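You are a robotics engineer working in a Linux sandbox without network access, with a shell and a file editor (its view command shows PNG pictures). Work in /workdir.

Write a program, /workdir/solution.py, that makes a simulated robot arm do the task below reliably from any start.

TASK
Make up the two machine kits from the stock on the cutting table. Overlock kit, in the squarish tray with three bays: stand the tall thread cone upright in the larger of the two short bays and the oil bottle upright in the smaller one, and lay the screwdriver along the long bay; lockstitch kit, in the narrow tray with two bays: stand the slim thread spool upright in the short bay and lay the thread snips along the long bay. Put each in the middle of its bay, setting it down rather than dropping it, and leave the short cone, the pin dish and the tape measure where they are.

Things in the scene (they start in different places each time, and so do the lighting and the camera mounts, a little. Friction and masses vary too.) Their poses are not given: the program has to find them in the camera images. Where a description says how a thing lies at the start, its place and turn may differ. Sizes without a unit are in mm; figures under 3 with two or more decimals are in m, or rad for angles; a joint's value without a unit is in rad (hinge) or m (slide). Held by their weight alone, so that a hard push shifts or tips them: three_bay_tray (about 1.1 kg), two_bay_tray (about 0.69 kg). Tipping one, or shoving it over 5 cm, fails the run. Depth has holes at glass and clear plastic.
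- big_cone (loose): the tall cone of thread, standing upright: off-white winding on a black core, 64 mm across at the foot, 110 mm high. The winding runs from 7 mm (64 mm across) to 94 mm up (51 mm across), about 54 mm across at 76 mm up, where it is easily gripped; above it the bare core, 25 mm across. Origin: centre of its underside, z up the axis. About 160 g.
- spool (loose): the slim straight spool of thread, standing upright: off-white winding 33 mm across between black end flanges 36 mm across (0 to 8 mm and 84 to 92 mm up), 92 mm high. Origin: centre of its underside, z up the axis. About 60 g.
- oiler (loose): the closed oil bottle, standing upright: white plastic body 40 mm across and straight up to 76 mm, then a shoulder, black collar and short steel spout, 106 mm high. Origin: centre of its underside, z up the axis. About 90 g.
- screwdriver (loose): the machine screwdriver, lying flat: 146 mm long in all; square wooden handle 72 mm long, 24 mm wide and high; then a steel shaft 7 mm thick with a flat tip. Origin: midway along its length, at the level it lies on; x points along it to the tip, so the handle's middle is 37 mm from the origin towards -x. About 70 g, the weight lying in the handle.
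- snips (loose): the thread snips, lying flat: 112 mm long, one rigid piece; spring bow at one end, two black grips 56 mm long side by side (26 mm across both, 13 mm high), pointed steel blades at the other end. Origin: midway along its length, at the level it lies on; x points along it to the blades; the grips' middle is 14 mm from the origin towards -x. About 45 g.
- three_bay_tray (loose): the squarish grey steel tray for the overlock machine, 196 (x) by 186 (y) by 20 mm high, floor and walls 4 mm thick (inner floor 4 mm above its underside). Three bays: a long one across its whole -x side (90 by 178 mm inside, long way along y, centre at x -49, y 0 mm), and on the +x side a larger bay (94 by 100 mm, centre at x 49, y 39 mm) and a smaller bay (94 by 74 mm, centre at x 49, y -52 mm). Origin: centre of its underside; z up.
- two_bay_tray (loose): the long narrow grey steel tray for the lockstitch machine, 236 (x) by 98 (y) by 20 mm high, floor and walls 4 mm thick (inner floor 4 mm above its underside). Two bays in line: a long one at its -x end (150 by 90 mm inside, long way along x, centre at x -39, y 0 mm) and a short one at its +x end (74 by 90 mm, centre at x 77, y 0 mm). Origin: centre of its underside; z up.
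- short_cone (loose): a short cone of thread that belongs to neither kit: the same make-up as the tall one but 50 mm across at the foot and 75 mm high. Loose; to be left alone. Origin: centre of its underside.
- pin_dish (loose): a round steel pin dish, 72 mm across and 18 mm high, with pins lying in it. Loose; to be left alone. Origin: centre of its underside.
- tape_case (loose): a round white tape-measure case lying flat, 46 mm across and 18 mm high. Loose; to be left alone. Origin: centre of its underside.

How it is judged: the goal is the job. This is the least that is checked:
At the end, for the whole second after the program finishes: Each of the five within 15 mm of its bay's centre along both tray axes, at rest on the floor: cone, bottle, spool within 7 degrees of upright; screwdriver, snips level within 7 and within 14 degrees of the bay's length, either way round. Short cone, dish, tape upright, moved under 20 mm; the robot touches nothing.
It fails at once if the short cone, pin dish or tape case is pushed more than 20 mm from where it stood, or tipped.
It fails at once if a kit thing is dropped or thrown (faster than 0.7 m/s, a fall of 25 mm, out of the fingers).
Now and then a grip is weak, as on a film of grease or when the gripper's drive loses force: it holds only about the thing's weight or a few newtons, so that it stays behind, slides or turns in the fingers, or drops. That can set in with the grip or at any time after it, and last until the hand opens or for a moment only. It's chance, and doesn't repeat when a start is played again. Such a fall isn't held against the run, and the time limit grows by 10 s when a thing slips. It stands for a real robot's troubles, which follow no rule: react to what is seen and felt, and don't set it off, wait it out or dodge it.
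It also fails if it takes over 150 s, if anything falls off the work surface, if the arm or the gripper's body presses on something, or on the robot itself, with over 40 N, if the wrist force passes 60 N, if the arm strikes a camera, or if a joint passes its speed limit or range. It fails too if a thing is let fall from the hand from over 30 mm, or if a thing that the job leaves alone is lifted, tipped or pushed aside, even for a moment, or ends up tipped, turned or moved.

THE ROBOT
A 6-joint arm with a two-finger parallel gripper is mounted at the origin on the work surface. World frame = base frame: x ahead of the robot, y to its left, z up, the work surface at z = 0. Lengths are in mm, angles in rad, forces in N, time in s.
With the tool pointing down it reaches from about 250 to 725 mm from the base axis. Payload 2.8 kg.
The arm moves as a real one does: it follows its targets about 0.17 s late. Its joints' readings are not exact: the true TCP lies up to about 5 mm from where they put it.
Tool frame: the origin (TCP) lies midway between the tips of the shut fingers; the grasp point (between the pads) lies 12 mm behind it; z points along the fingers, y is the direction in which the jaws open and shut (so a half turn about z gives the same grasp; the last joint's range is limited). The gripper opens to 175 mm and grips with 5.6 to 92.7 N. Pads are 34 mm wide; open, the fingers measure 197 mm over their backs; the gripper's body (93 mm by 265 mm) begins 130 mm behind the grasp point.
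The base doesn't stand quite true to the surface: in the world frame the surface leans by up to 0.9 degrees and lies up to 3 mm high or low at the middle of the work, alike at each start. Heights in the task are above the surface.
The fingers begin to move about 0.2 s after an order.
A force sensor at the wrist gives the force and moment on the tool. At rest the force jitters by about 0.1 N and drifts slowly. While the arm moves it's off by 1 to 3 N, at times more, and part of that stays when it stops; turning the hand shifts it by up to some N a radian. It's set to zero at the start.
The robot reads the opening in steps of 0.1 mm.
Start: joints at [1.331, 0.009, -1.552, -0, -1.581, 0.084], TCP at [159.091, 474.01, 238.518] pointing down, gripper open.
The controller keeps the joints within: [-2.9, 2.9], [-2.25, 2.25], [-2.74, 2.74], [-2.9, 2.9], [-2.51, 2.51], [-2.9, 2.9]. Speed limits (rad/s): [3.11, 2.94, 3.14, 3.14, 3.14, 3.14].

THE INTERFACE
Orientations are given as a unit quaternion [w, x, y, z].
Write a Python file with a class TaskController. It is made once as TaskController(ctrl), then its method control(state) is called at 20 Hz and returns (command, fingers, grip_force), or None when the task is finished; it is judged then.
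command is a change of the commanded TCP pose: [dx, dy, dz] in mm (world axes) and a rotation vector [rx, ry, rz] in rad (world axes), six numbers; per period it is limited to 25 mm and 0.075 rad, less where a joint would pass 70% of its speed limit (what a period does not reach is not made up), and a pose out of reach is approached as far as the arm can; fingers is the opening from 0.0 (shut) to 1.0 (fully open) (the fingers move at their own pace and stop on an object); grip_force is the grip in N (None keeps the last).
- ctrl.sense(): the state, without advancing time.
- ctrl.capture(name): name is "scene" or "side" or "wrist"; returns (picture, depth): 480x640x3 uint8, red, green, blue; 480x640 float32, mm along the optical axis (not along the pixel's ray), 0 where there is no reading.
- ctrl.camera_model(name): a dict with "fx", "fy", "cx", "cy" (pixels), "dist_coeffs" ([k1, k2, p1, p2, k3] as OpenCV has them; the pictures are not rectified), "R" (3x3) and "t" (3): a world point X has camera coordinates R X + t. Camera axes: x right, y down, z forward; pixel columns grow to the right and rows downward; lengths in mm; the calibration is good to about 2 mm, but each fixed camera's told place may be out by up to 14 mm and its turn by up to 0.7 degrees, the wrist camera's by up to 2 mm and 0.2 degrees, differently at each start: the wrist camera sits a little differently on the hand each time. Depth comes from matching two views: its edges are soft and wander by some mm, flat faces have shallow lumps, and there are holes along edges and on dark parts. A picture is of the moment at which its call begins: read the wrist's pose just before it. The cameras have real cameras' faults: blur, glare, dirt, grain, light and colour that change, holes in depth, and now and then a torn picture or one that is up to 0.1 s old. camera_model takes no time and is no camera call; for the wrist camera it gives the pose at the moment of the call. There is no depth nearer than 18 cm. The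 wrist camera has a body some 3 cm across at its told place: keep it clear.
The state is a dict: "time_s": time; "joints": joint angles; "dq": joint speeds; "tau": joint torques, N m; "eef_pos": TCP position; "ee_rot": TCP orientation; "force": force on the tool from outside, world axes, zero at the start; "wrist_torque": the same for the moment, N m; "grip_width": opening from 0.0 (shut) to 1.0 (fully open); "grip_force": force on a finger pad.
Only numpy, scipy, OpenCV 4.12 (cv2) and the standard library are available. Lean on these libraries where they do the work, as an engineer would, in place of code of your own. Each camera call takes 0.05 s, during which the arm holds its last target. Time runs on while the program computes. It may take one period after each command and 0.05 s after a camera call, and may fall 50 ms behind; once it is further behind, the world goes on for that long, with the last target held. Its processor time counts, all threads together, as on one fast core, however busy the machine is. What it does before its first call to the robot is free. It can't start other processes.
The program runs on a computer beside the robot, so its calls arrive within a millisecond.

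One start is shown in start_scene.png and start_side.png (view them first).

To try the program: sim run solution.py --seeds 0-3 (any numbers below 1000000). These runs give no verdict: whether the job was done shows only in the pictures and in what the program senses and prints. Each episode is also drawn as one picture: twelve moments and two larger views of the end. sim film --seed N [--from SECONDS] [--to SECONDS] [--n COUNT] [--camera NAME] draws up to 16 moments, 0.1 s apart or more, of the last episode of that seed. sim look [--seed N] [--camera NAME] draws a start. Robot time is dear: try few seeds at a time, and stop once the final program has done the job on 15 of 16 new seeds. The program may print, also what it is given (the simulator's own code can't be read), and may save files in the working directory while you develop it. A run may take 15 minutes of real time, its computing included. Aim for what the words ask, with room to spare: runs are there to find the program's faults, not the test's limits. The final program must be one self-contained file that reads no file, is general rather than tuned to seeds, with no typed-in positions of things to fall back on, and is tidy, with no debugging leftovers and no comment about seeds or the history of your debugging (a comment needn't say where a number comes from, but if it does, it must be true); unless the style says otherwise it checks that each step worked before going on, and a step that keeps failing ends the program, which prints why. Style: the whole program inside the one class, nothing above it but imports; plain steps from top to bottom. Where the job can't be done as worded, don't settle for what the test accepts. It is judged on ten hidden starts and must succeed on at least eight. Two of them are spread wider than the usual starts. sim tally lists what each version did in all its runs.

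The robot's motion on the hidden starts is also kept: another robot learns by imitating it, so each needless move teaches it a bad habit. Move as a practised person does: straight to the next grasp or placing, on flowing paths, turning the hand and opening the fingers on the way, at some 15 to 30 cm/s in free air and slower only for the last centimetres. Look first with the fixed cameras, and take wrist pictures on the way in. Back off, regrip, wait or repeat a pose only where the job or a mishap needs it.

View /workdir/start_scene.png

View /workdir/start_side.png

```bash
cd /workdir; ls -la; sim --help; sim run --help; sim look --help; sim film --help; nproc; python3 -c "import numpy,scipy,cv2;print(numpy.__version__,scipy.__version__,cv2.__version__)"; python3 -c "import matplotlib"
```

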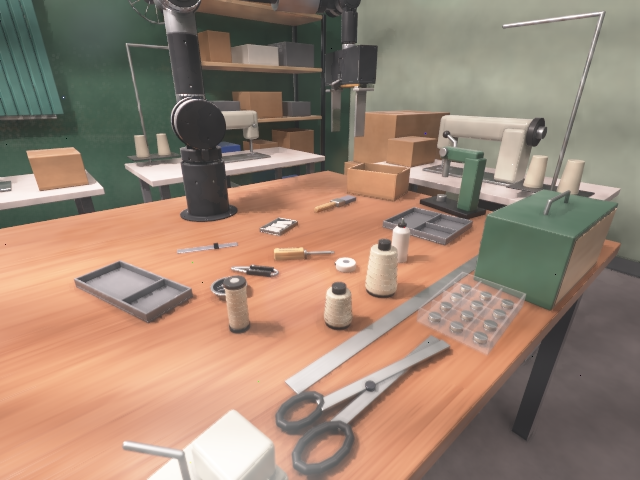

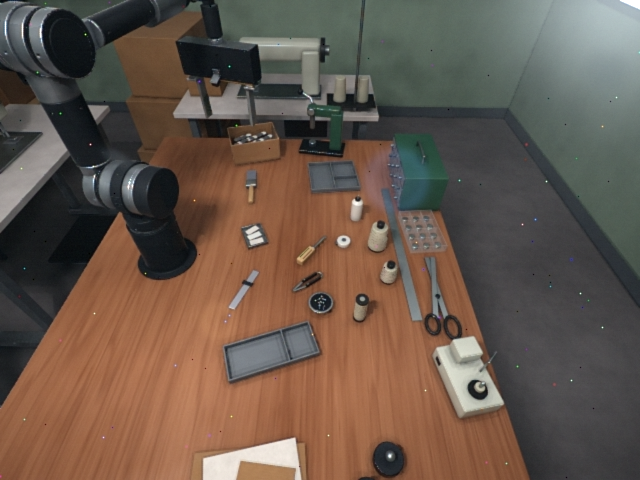

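```text
total 720
drwxr-xr-x  3 agent agent   4096 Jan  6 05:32 .
drwxr-xr-x 23 root  root    4096 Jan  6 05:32 ..
drwxr-xr-x  2 agent agent   4096 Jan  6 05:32 pics
-rw-r--r--  1 agent agent 332934 Jan  1  1970 start_scene.png
-rw-r--r--  1 agent agent 387179 Jan  1  1970 start_side.png
usage: sim [-h] {run,look,film,tally} ...

positional arguments:
  {run,look,film,tally}

options:
  -h, --help            show this help message and exit
usage: sim run [-h] [--seeds SEEDS] [--film] program

positional arguments:
  program

options:
  -h, --help     show this help message and exit
  --seeds SEEDS
  --film
usage: sim look [-h] [--seed SEED] [--camera CAMERA]

options:
  -h, --help       show this help message and exit
  --seed SEED
  --camera CAMERA
usage: sim film [-h] [--seed SEED] [--from START] [--to STOP] [--n N]
                [--camera CAMERA]

options:
  -h, --help       show this help message and exit
  --seed SEED
  --from START
  --to STOP
  --n N
  --camera CAMERA
4
2.3.5 1.16.1 4.12.0
Traceback (most recent call last):
  File "<string>", line 1, in <module>
    import matplotlib
ModuleNotFoundError: No module named 'matplotlib'
```

```bash
cd /workdir; mkdir -p data; cat > grab.py <<'E'
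import numpy as np, pickle, time, os
class TaskController:
    def __init__(s, ctrl):
        s.c=ctrl
        d={}
        d['state']=ctrl.sense()
        for n in ['scene','side','wrist']:
            d[n]=[ctrl.capture(n) for _ in range(3)]
            d[n+'_m']=ctrl.camera_model(n)
        k=len(os.listdir('data'))
        pickle.dump(d,open('data/g%d_%d.pkl'%(k,os.getpid()),'wb'))
        print(d['state'])
        for n in ['scene','side','wrist']: print(n,d[n+'_m'])
    def control(s,st):
        return None
E
time sim run grab.py --seeds 0-0; ls data pics; sim look --seed 1 --camera side; sim look --seed 1 --camera wrist
```

```text
seed 0: ran (1.75 s)
  peaks (forces smoothed over 0.04 s; joint_speed as a share of its limit): {'wrist_N': 0.03, 'joint_speed': 0.0}
  printed:
    {'time_s': 0.0, 'joints': array([ 1.33059387e+00,  8.91030546e-03, -1.55232407e+00,  1.16008914e-04,
           -1.58091308e+00,  8.35779559e-02]), 'dq': array([ 0.00084811, -0.00052704, -0.00063255, -0.00063465, -0.00233587,
           -0.00013331]), 'tau': array([-8.99538951e-02, -2.50977382e+01,  3.15265119e+01, -1.61266325e+00,
            8.85356226e-02,  2.31595866e-02]), 'eef_pos': array([159.03012294, 473.94655539, 238.24613283]), 'ee_rot': array([ 1.36109843e-04,  8.11834841e-01,  5.83887070e-01, -2.48576091e-04]), 'force': array([0., 0., 0.]), 'wrist_torque': array([-8.53928778e-05, -1.20150507e-03,  7.26802913e-04]), 'grip_force': 0.0, 'grip_width': 0.9997484851949239}
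    scene {'fx': 336.7111111111111, 'fy': 336.7111111111111, 'cx': 319.5, 'cy': 239.5, 'dist_coeffs': array([ 0.003 , -0.0001,  0.    ,  0.    ,  0.    ]), 'R': array([[ 0.64862564,  0.76104156, -0.01002642],
           [ 0.33346084, -0.29599674, -0.89509206],
           [-0.68417004,  0.57723624, -0.44576864]]), 't': array([-354.76443864, -118.5807242 , 1119.23057206])}
    side {'fx': 350.0733333333333, 'fy': 350.0733333333333, 'cx': 318.3, 'cy': 240.21333333333334, 'dist_coeffs': array([0., 0., 0., 0., 0.]), 'R': array([[ 0.99993758, -0.00993109, -0.00511935],
           [-0.01075814, -0.7321152 , -0.68109588],
           [ 0.00301607,  0.68110844, -0.73217634]]), 't': array([-505.81528905,   52.97632381, 1136.56265941])}
    wrist {'fx': 493.69, 'fy': 493.69, 'cx': 316.42, 'cy': 217.2, 'dist_coeffs': array([0., 0., 0., 0., 0.]), 'R': array([[ 0.94816253, -0.31778403, -0.0010598 ],
           [-0.31075999, -0.92789219,  0.20602016],
           [-0.06645329, -0.19501125, -0.97854717]]), 't': array([  3.61755844, 462.45740367, 589.10737825])}
1 run
data:
g0_863.pkl

pics:
picture: /workdir/pics/look_1.png
picture: /workdir/pics/look_2.png

real	0m5.210s
user	0m0.028s
sys	0m0.000s
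```

```bash
cd /workdir; sed -i 's/^        print.*//; s/^        for n in .*print.*//' grab.py; sim run grab.py --seeds 1-11 | grep -v peaks; ls -lt data pics; sim tally
```

View /workdir/pics/look_1.png

View /workdir/pics/look_2.png

```text
seed 1: ran (1.75 s)
seed 2: ran (1.75 s)
seed 3: ran (1.75 s)
seed 4: ran (1.75 s)
seed 5: ran (1.75 s)
seed 6: ran (1.75 s)
seed 7: ran (1.75 s)
seed 8: ran (1.75 s)
seed 9: ran (1.75 s)
seed 10: ran (1.75 s)
seed 11: ran (1.75 s)
11 run
data:
total 226848
-rw-r--r-- 1 agent agent 19356188 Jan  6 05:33 g11_5254.pkl
-rw-r--r-- 1 agent agent 19356188 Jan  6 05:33 g10_5251.pkl
-rw-r--r-- 1 agent agent 19356188 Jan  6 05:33 g9_5255.pkl
-rw-r--r-- 1 agent agent 19356188 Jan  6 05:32 g8_3352.pkl
-rw-r--r-- 1 agent agent 19356188 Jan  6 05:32 g7_3355.pkl
-rw-r--r-- 1 agent agent 19356188 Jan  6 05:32 g6_3358.pkl
-rw-r--r-- 1 agent agent 19356188 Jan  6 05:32 g5_3349.pkl
-rw-r--r-- 1 agent agent 19356188 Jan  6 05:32 g4_1449.pkl
-rw-r--r-- 1 agent agent 19356188 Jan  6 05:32 g3_1450.pkl
-rw-r--r-- 1 agent agent 19356188 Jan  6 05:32 g2_1451.pkl
-rw-r--r-- 1 agent agent 19356188 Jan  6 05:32 g1_1444.pkl
-rw-r--r-- 1 agent agent 19356188 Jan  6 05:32 g0_863.pkl

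pics:
total 676
-rw-r--r-- 1 agent agent 331587 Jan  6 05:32 look_2.png
-rw-r--r-- 1 agent agent 356514 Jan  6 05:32 look_1.png
version 1, grab.py: 1 runs, on seeds 0; peak wrist force 0 N, highest fall 0 mm, largest shift of a thing to be left alone 0 mm
version 2, grab.py: 11 runs, on seeds 1-11; peak wrist force 0 N, highest fall 0 mm, largest shift of a thing to be left alone 0 mm
The program as it stands hasn't run.
```

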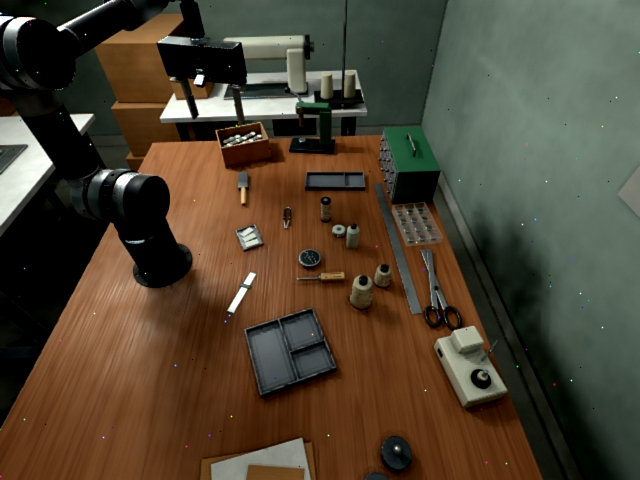

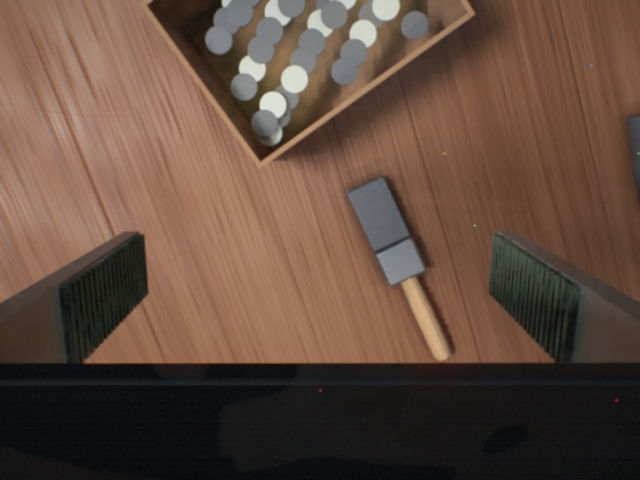

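```bash
cd /workdir; cat > lib.py <<'E'
import numpy as np, cv2, pickle, glob
def load(k): return pickle.load(open(glob.glob('data/g%d_*.pkl'%k)[0],'rb'))
def cloud(dep,m):
    v,u=np.mgrid[:480,:640]
    K=np.array([[m['fx'],0,m['cx']],[0,m['fy'],m['cy']],[0,0,1]])
    p=cv2.undistortPoints(np.stack([u,v],-1).reshape(-1,1,2).astype(np.float32),K,m['dist_coeffs']).reshape(480,640,2)
    X=np.dstack([p*dep[...,None],dep])
    return (X-m['t'])@m['R']
E
cat > v1.py <<'E'
from lib import *
ims=[]
for k in range(12):
    d=load(k); ims.append(cv2.resize(d['side'][0][0][130:420,190:480,::-1],None,fx=1.6,fy=1.6,interpolation=cv2.INTER_CUBIC))
    print(k,[(-d[n+'_m']['R'].T@d[n+'_m']['t']).round() for n in ['scene','side','wrist']])
cv2.imwrite('pics/a.png',np.vstack([np.hstack(ims[i:i+4]) for i in (0,4,8)]))
d=load(0)
out=[]
for n in ['scene','side','wrist']:
    im,dep=d[n][0]; P=cloud(dep,d[n+'_m'])
    h=cv2.applyColorMap(np.clip((P[...,2]+15)*4,0,255).astype(np.uint8),cv2.COLORMAP_TURBO); h[dep==0]=0
    out.append(np.hstack([im[...,::-1],h]))
cv2.imwrite('pics/b.png',np.vstack(out))
E
python3 v1.py
```

View /workdir/pics/a.png

View /workdir/pics/b.png

```text
0 [array([1035., -411.,  389.]), array([ 503., -740.,  866.]), array([179., 545., 481.])]
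1 [array([1041., -431.,  343.]), array([ 503., -727.,  881.]), array([179., 545., 481.])]
2 [array([1052., -399.,  367.]), array([ 501., -717.,  904.]), array([179., 545., 481.])]
3 [array([1054., -412.,  369.]), array([ 482., -709.,  870.]), array([179., 545., 481.])]
4 [array([1051., -390.,  375.]), array([ 518., -756.,  896.]), array([179., 545., 481.])]
5 [array([1045., -419.,  372.]), array([ 481., -731.,  891.]), array([179., 545., 481.])]
6 [array([1073., -408.,  344.]), array([ 516., -742.,  910.]), array([179., 545., 481.])]
7 [array([1027., -422.,  345.]), array([ 483., -740.,  891.]), array([179., 545., 481.])]
8 [array([1039., -410.,  381.]), array([ 500., -732.,  885.]), array([179., 545., 481.])]
9 [array([1029., -393.,  368.]), array([ 513., -742.,  917.]), array([179., 545., 481.])]
10 [array([1038., -400.,  358.]), array([ 515., -721.,  885.]), array([179., 545., 481.])]
11 [array([1038., -399.,  371.]), array([ 520., -714.,  909.]), array([179., 545., 481.])]
```

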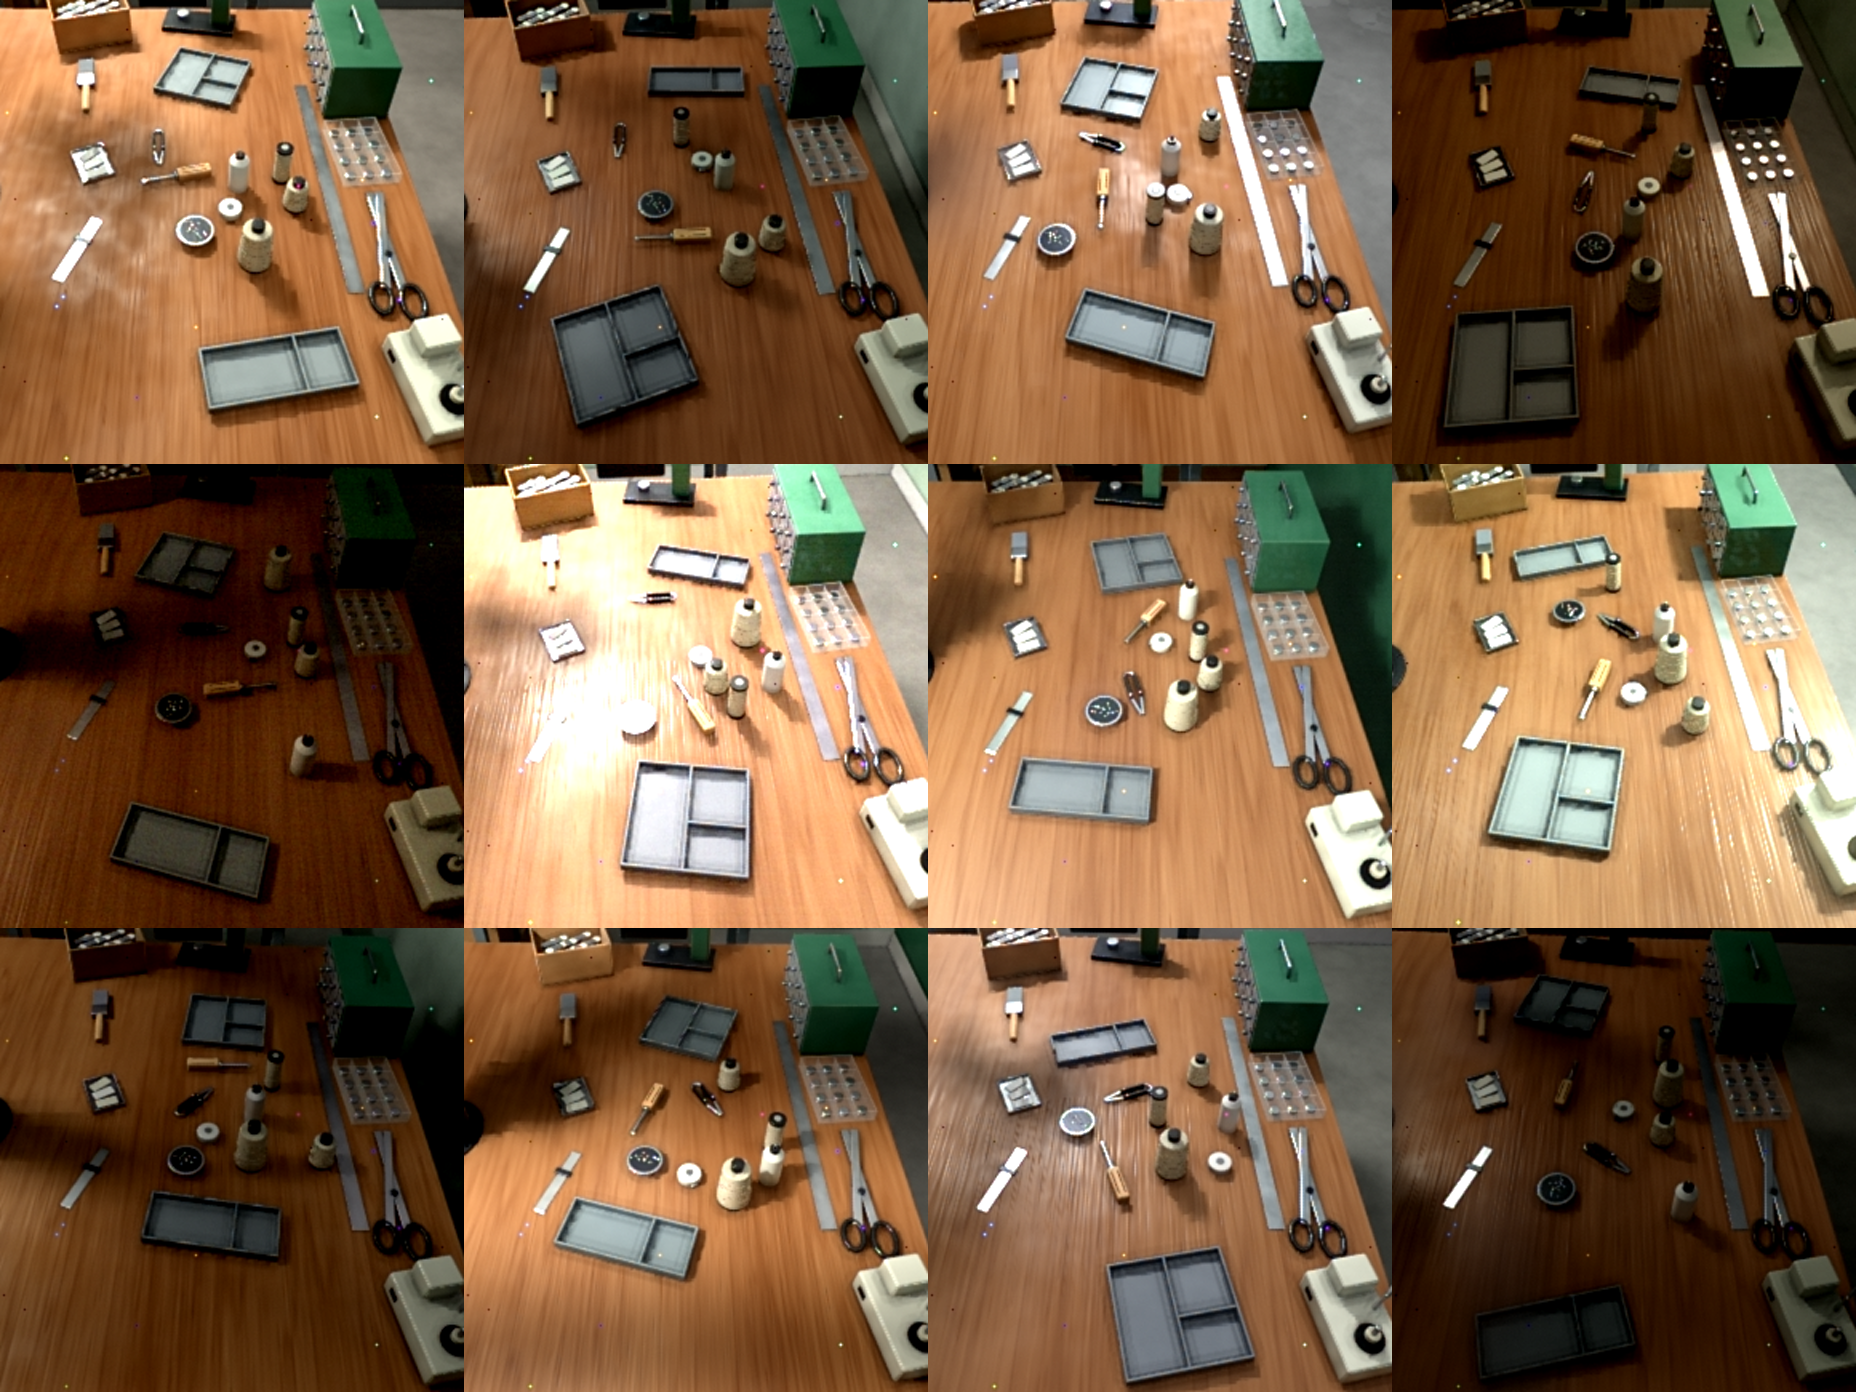

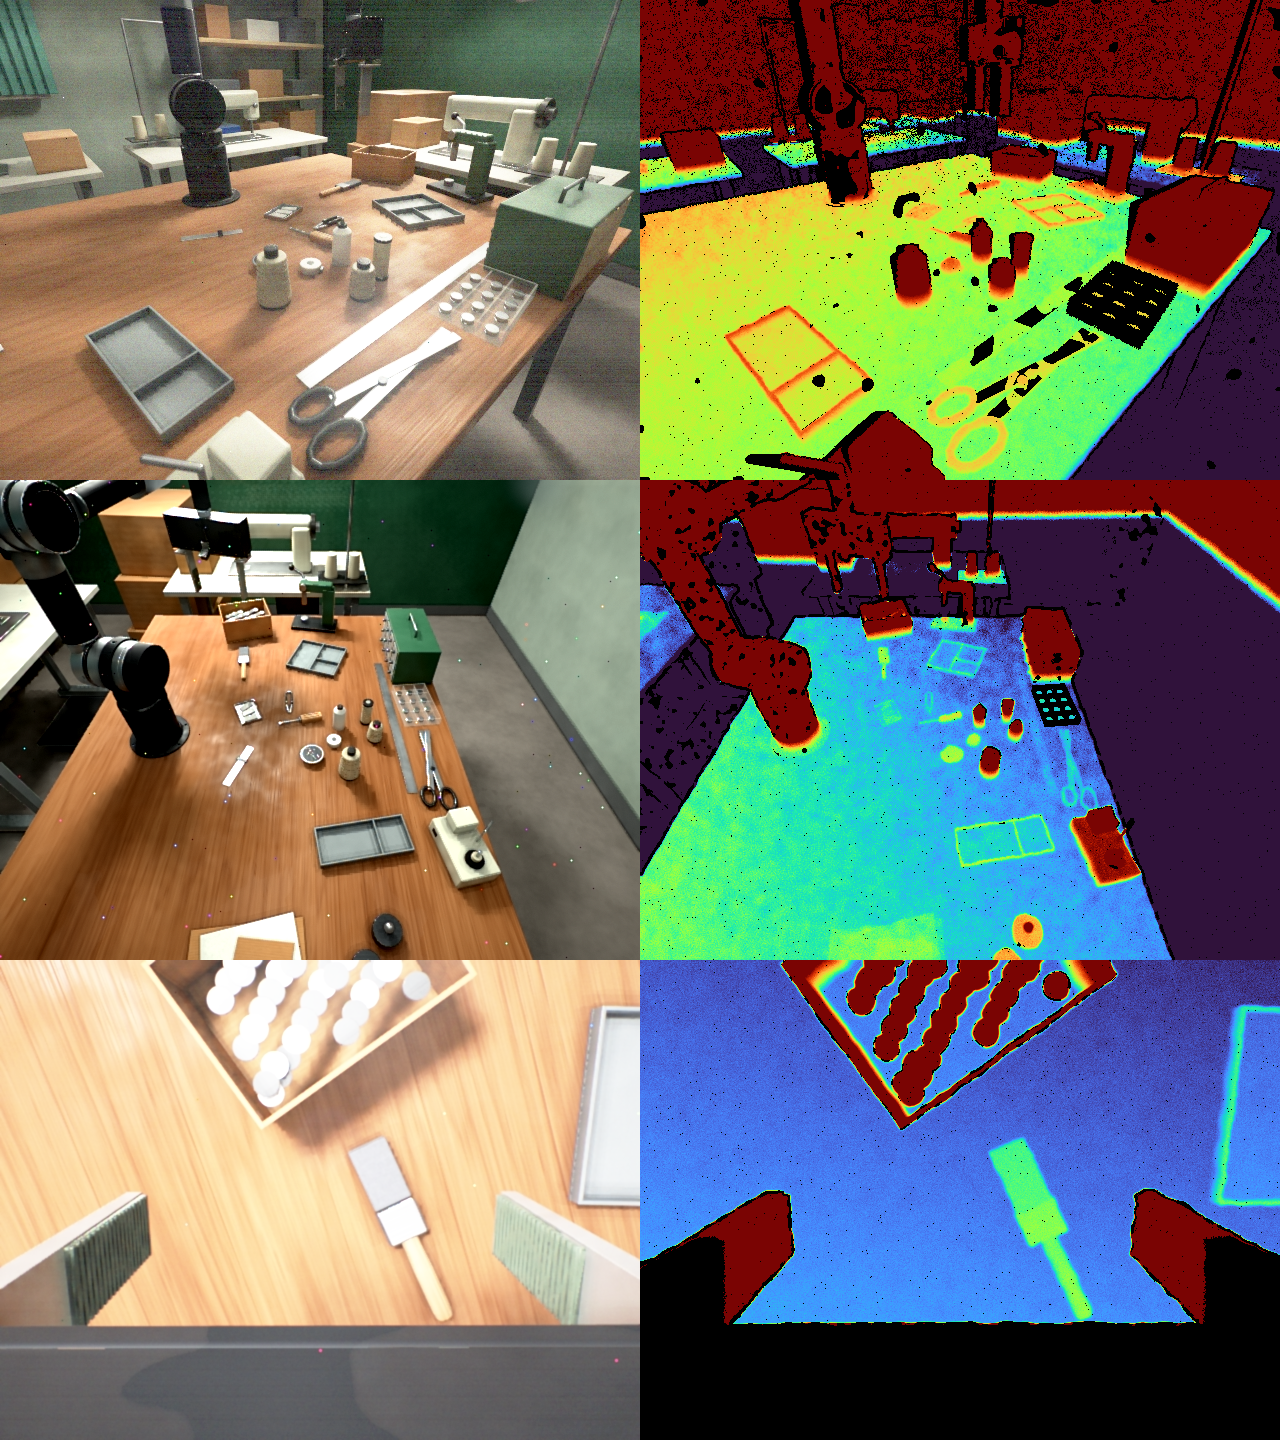

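```bash
cd /workdir; cat >> lib.py <<'E'
def level(P,ok):
    s=ok&(P[...,0]>150)&(P[...,0]<780)&(abs(P[...,1])<520)&(abs(P[...,2])<45)
    Q=P[s][::7]; w=np.ones(len(Q),bool)
    A=np.c_[Q[:,:2],np.ones(len(Q))]
    for t in (12,6,4,3,3):
        c=np.linalg.lstsq(A[w],Q[w,2],rcond=None)[0]; r=Q[:,2]-A@c; w=abs(r)<t
    return c,r[w].std()
def hmap(P,ok,c,res=2,col=None):
    h=P[...,2]-(P[...,0]*c[0]+P[...,1]*c[1]+c[2])
    i=((P[...,0]-150)/res).round().astype(int); j=((P[...,1]+600)/res).round().astype(int)
    H=np.full((int(750/res),int(1200/res)),-99.)
    s=ok&(i>=0)&(i<H.shape[0])&(j>=0)&(j<H.shape[1])&(h<200)
    np.maximum.at(H,(i[s],j[s]),h[s])
    return H
def colr(H,g=6):
    h=cv2.applyColorMap(np.clip((H+5)*g,0,255).astype(np.uint8),cv2.COLORMAP_TURBO); h[H<-50]=0; h[H>60]=255; return h
E
cat > v2.py <<'E'
from lib import *
out=[]
for k in range(12):
    d=load(k); row=[]
    for n in ['scene','side','wrist']:
        dep=d[n][0][1]; P=cloud(dep,d[n+'_m']); c,sd=level(P,dep>0)
        d2=d[n][1][1]; b=(dep>0)&(d2>0)&(dep<1400)
        print(k,n,np.degrees(c[:2]).round(2),(c@[500,0,1]).round(1),sd.round(2),np.median(abs(dep-d2)[b]).round(2),end=' | ')
        if n!='wrist': row.append(colr(hmap(P,dep>0,c,2)))
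    print()
    out.append(np.hstack(row))
cv2.imwrite('pics/a.png',cv2.resize(np.vstack([out[i] for i in (0,4,5)]),None,fx=1.5,fy=1.5,interpolation=0))
E
python3 v2.py
```

View /workdir/pics/a.png

```text
0 scene [-0.72 -0.33] 17.4 1.21 1.65 | 0 side [-0.86 -0.51] -1.7 1.5 1.72 | 0 wrist [-0.32 -1.2 ] 0.6 1.25 0.9 | 
1 scene [-0.19 -0.44] -2.7 1.12 1.6 | 1 side [-0.59 -0.95] -5.8 1.51 1.86 | 1 wrist [-0.66 -1.19] 0.3 0.91 0.9 | 
2 scene [-0.27 -0.15] -0.6 1.16 1.64 | 2 side [ 0.22 -0.5 ] 1.1 1.5 1.75 | 2 wrist [-0.11 -1.53] 4.3 1.27 0.9 | 
3 scene [-0.13 -1.02] -7.1 1.17 1.64 | 3 side [-0.18 -1.43] -9.3 1.5 1.82 | 3 wrist [-0.68 -1.19] 1.1 0.92 0.89 | 
4 scene [-0.66 -0.76] 11.4 1.15 1.64 | 4 side [-0.59 -0.48] -1.6 1.5 1.76 | 4 wrist [-0.35 -1.62] 1.2 1.26 0.9 | 
5 scene [-0.57 -1.08] 2.2 1.18 1.62 | 5 side [-0.17 -0.47] 8.1 1.5 1.75 | 5 wrist [-0.6  -1.15] -1.8 0.92 0.9 | 
6 scene [ 0.12 -1.27] -9.5 1.11 1.6 | 6 side [-0.54 -1.11] -2.5 1.51 1.86 | 6 wrist [-0.34 -1.35] 4.6 1.03 0.89 | 
7 scene [-0.66 -0.58] 3.9 1.12 1.56 | 7 side [-0.38 -0.76] 2.3 1.51 1.76 | 7 wrist [-0.41 -1.53] 2.5 1.08 0.9 | 
8 scene [ 0.01 -0.7 ] 5.3 1.16 1.61 | 8 side [ 0.21 -0.83] 5.5 1.49 1.83 | 8 wrist [-0.64 -1.21] -0.3 0.94 0.89 | 
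9 scene [-0.6  -0.95] -1.8 1.16 1.58 | 9 side [-0.24 -0.64] 11.3 1.53 1.85 | 9 wrist [-0.41 -1.27] 1.6 0.94 0.89 | 
10 scene [-0.03 -0.34] 3.1 1.27 1.61 | 10 side [-0.53 -0.31] -3.4 1.52 1.75 | 10 wrist [-0.51 -1.07] -0.9 0.95 0.89 | 
11 scene [ 0.02 -0.51] 4.2 1.16 1.62 | 11 side [-0.59 -0.35] 7.4 1.52 1.75 | 11 wrist [ 0.36 -1.12] 3.2 1.35 0.9 |
```

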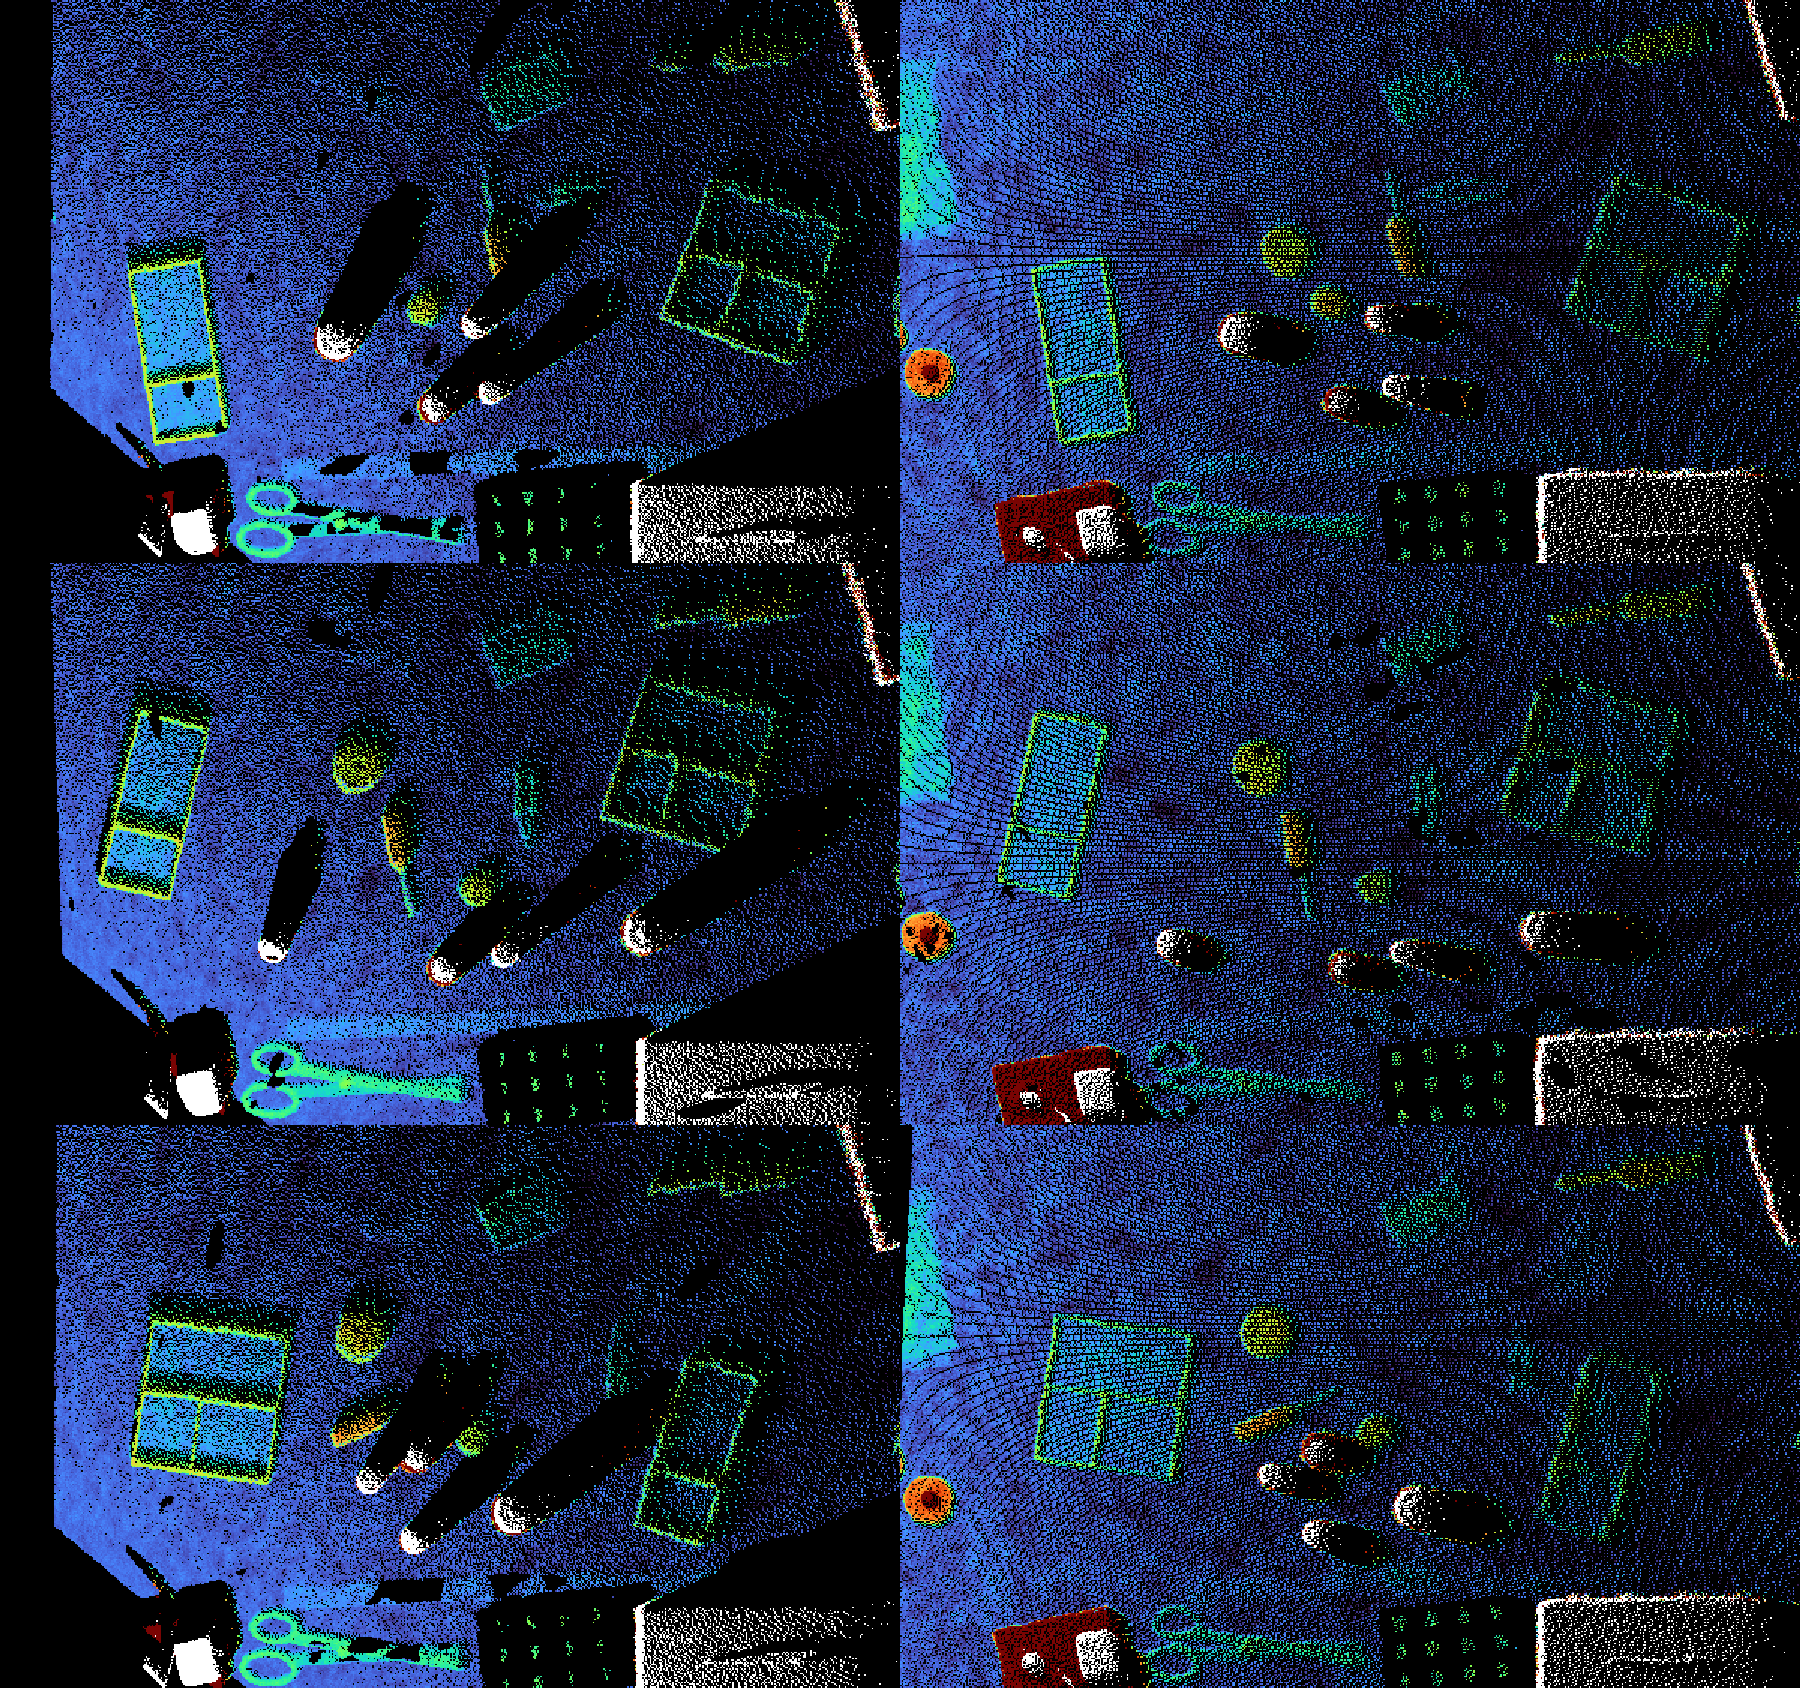

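```bash
cd /workdir; mkdir -p ex; cat > explore.py <<'E'
import numpy as np, pickle, os
from scipy.spatial.transform import Rotation as Ro
class TaskController:
    def __init__(s, ctrl):
        s.c=ctrl; s.g=s.run(); s.log=[]; s.fr=[]
    def control(s,st):
        s.st=st
        r=next(s.g,None)
        if r is not None: s.log.append((st,s.p.copy(),s.R.as_quat(),s.f))
        return r
    def snap(s,n='wrist'):
        m=s.c.camera_model(n); st=s.c.sense(); im,d=s.c.capture(n); s.fr.append((n,m,st,im,d))
    def go(s,p,yaw,T,tilt=0,every=0,roll=0):
        R1=Ro.from_euler('z',yaw)*Ro.from_euler('x',np.pi)*Ro.from_euler('y',tilt)*Ro.from_euler('x',roll)
        p0=s.p.copy();R0=s.R;rv=(R1*R0.inv()).as_rotvec();t0=s.st['time_s'];k=0
        while True:
            if every and k%every==every-1: s.snap()
            k+=1
            u=min(1,(s.c.sense()['time_s']+.05-t0)/T); e=u*u*(3-2*u)
            dp=p0+e*(np.array(p)-p0)-s.p; n=np.linalg.norm(dp); dp*=min(1,24/max(n,1e-9))
            dr=(Ro.from_rotvec(rv*e)*R0*s.R.inv()).as_rotvec(); n2=np.linalg.norm(dr); dr*=min(1,.07/max(n2,1e-9))
            s.p=s.p+dp; s.R=Ro.from_rotvec(dr)*s.R
            yield np.r_[dp,dr],s.f,20
            if u>=1 and n<24 and n2<.07: break
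    def wait(s,n):
        for _ in range(n): yield np.zeros(6),s.f,20
    def run(s):
        s.p=np.array(s.st['eef_pos']); s.R=Ro.from_quat(s.st['ee_rot'],scalar_first=True); s.f=1.
        s.snap('scene'); s.snap('side'); s.snap()
        s.f=.45
        yield from s.go([500,280,180],.5,2.2,every=6)
        yield from s.wait(8); s.snap()
        yield from s.go([580,0,150],0,1.8,every=5)
        yield from s.wait(8); s.snap()
        yield from s.go([480,0,150],1.5,1.6,every=8)
        yield from s.wait(8); s.snap()
        yield from s.go([500,-330,150],0,2,every=6)
        yield from s.wait(8); s.snap()
        yield from s.go([400,-300,200],-.5,1.5,tilt=.7)
        yield from s.go([400,-300,200],.8,2,tilt=-.5,roll=.3)
        s.f=.3
        yield from s.go([200,-350,100],-.7,2)
        yield from s.wait(8); s.snap()
        yield from s.go([200,-350,18],-.7,1)
        yield from s.wait(8); s.snap()
        f0=s.st['force'][2]
        while s.st['force'][2]-f0<5 and s.p[2]>-12:
            s.p[2]-=.5; yield np.array([0,0,-.5,0,0,0]),s.f,20
        yield from s.wait(8)
        print(s.p,s.st['eef_pos'],s.st['force'])
        yield from s.go([200,-350,60],-.7,.6)
        s.f=0
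        yield from s.wait(20); s.snap()
        pickle.dump((s.log,s.fr),open('ex/e%d.pkl'%os.getpid(),'wb'))
E
time sim run explore.py --seeds 4-6; ls ex
```

```text
seed 4: ran (21.5 s)
  peaks (forces smoothed over 0.04 s; joint_speed as a share of its limit): {'wrist_N': 31.79, 'joint_speed': 0.44}
  printed:
    [ 200.  -350.     3.5] [ 200.11432126 -349.92665301    5.5300873 ] [ 0.52607718 10.0561478  31.12971956]
seed 5: ran (21.58 s, 0.08 s of it while the program computed)
  peaks (forces smoothed over 0.04 s; joint_speed as a share of its limit): {'wrist_N': 31.89, 'joint_speed': 0.44}
  printed:
    [ 200.  -350.     3.5] [ 200.11212656 -349.9301851     5.52933582] [ 0.97155185  5.37508467 31.10469654]
seed 6: ran (21.5 s)
  peaks (forces smoothed over 0.04 s; joint_speed as a share of its limit): {'wrist_N': 31.9, 'joint_speed': 0.44}
  printed:
    [ 200.  -350.     3.5] [ 200.11092178 -349.9168712     5.52510289] [-0.71453645  3.44517356 31.29136056]
seed 4 drawn, picture: /workdir/pics/film_15_4.png
seed 5 drawn, picture: /workdir/pics/film_15_5.png
seed 6 drawn, picture: /workdir/pics/film_15_6.png
3 run
e6742.pkl
e6743.pkl
e6744.pkl

real	0m21.670s
user	0m0.027s
sys	0m0.000s
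```

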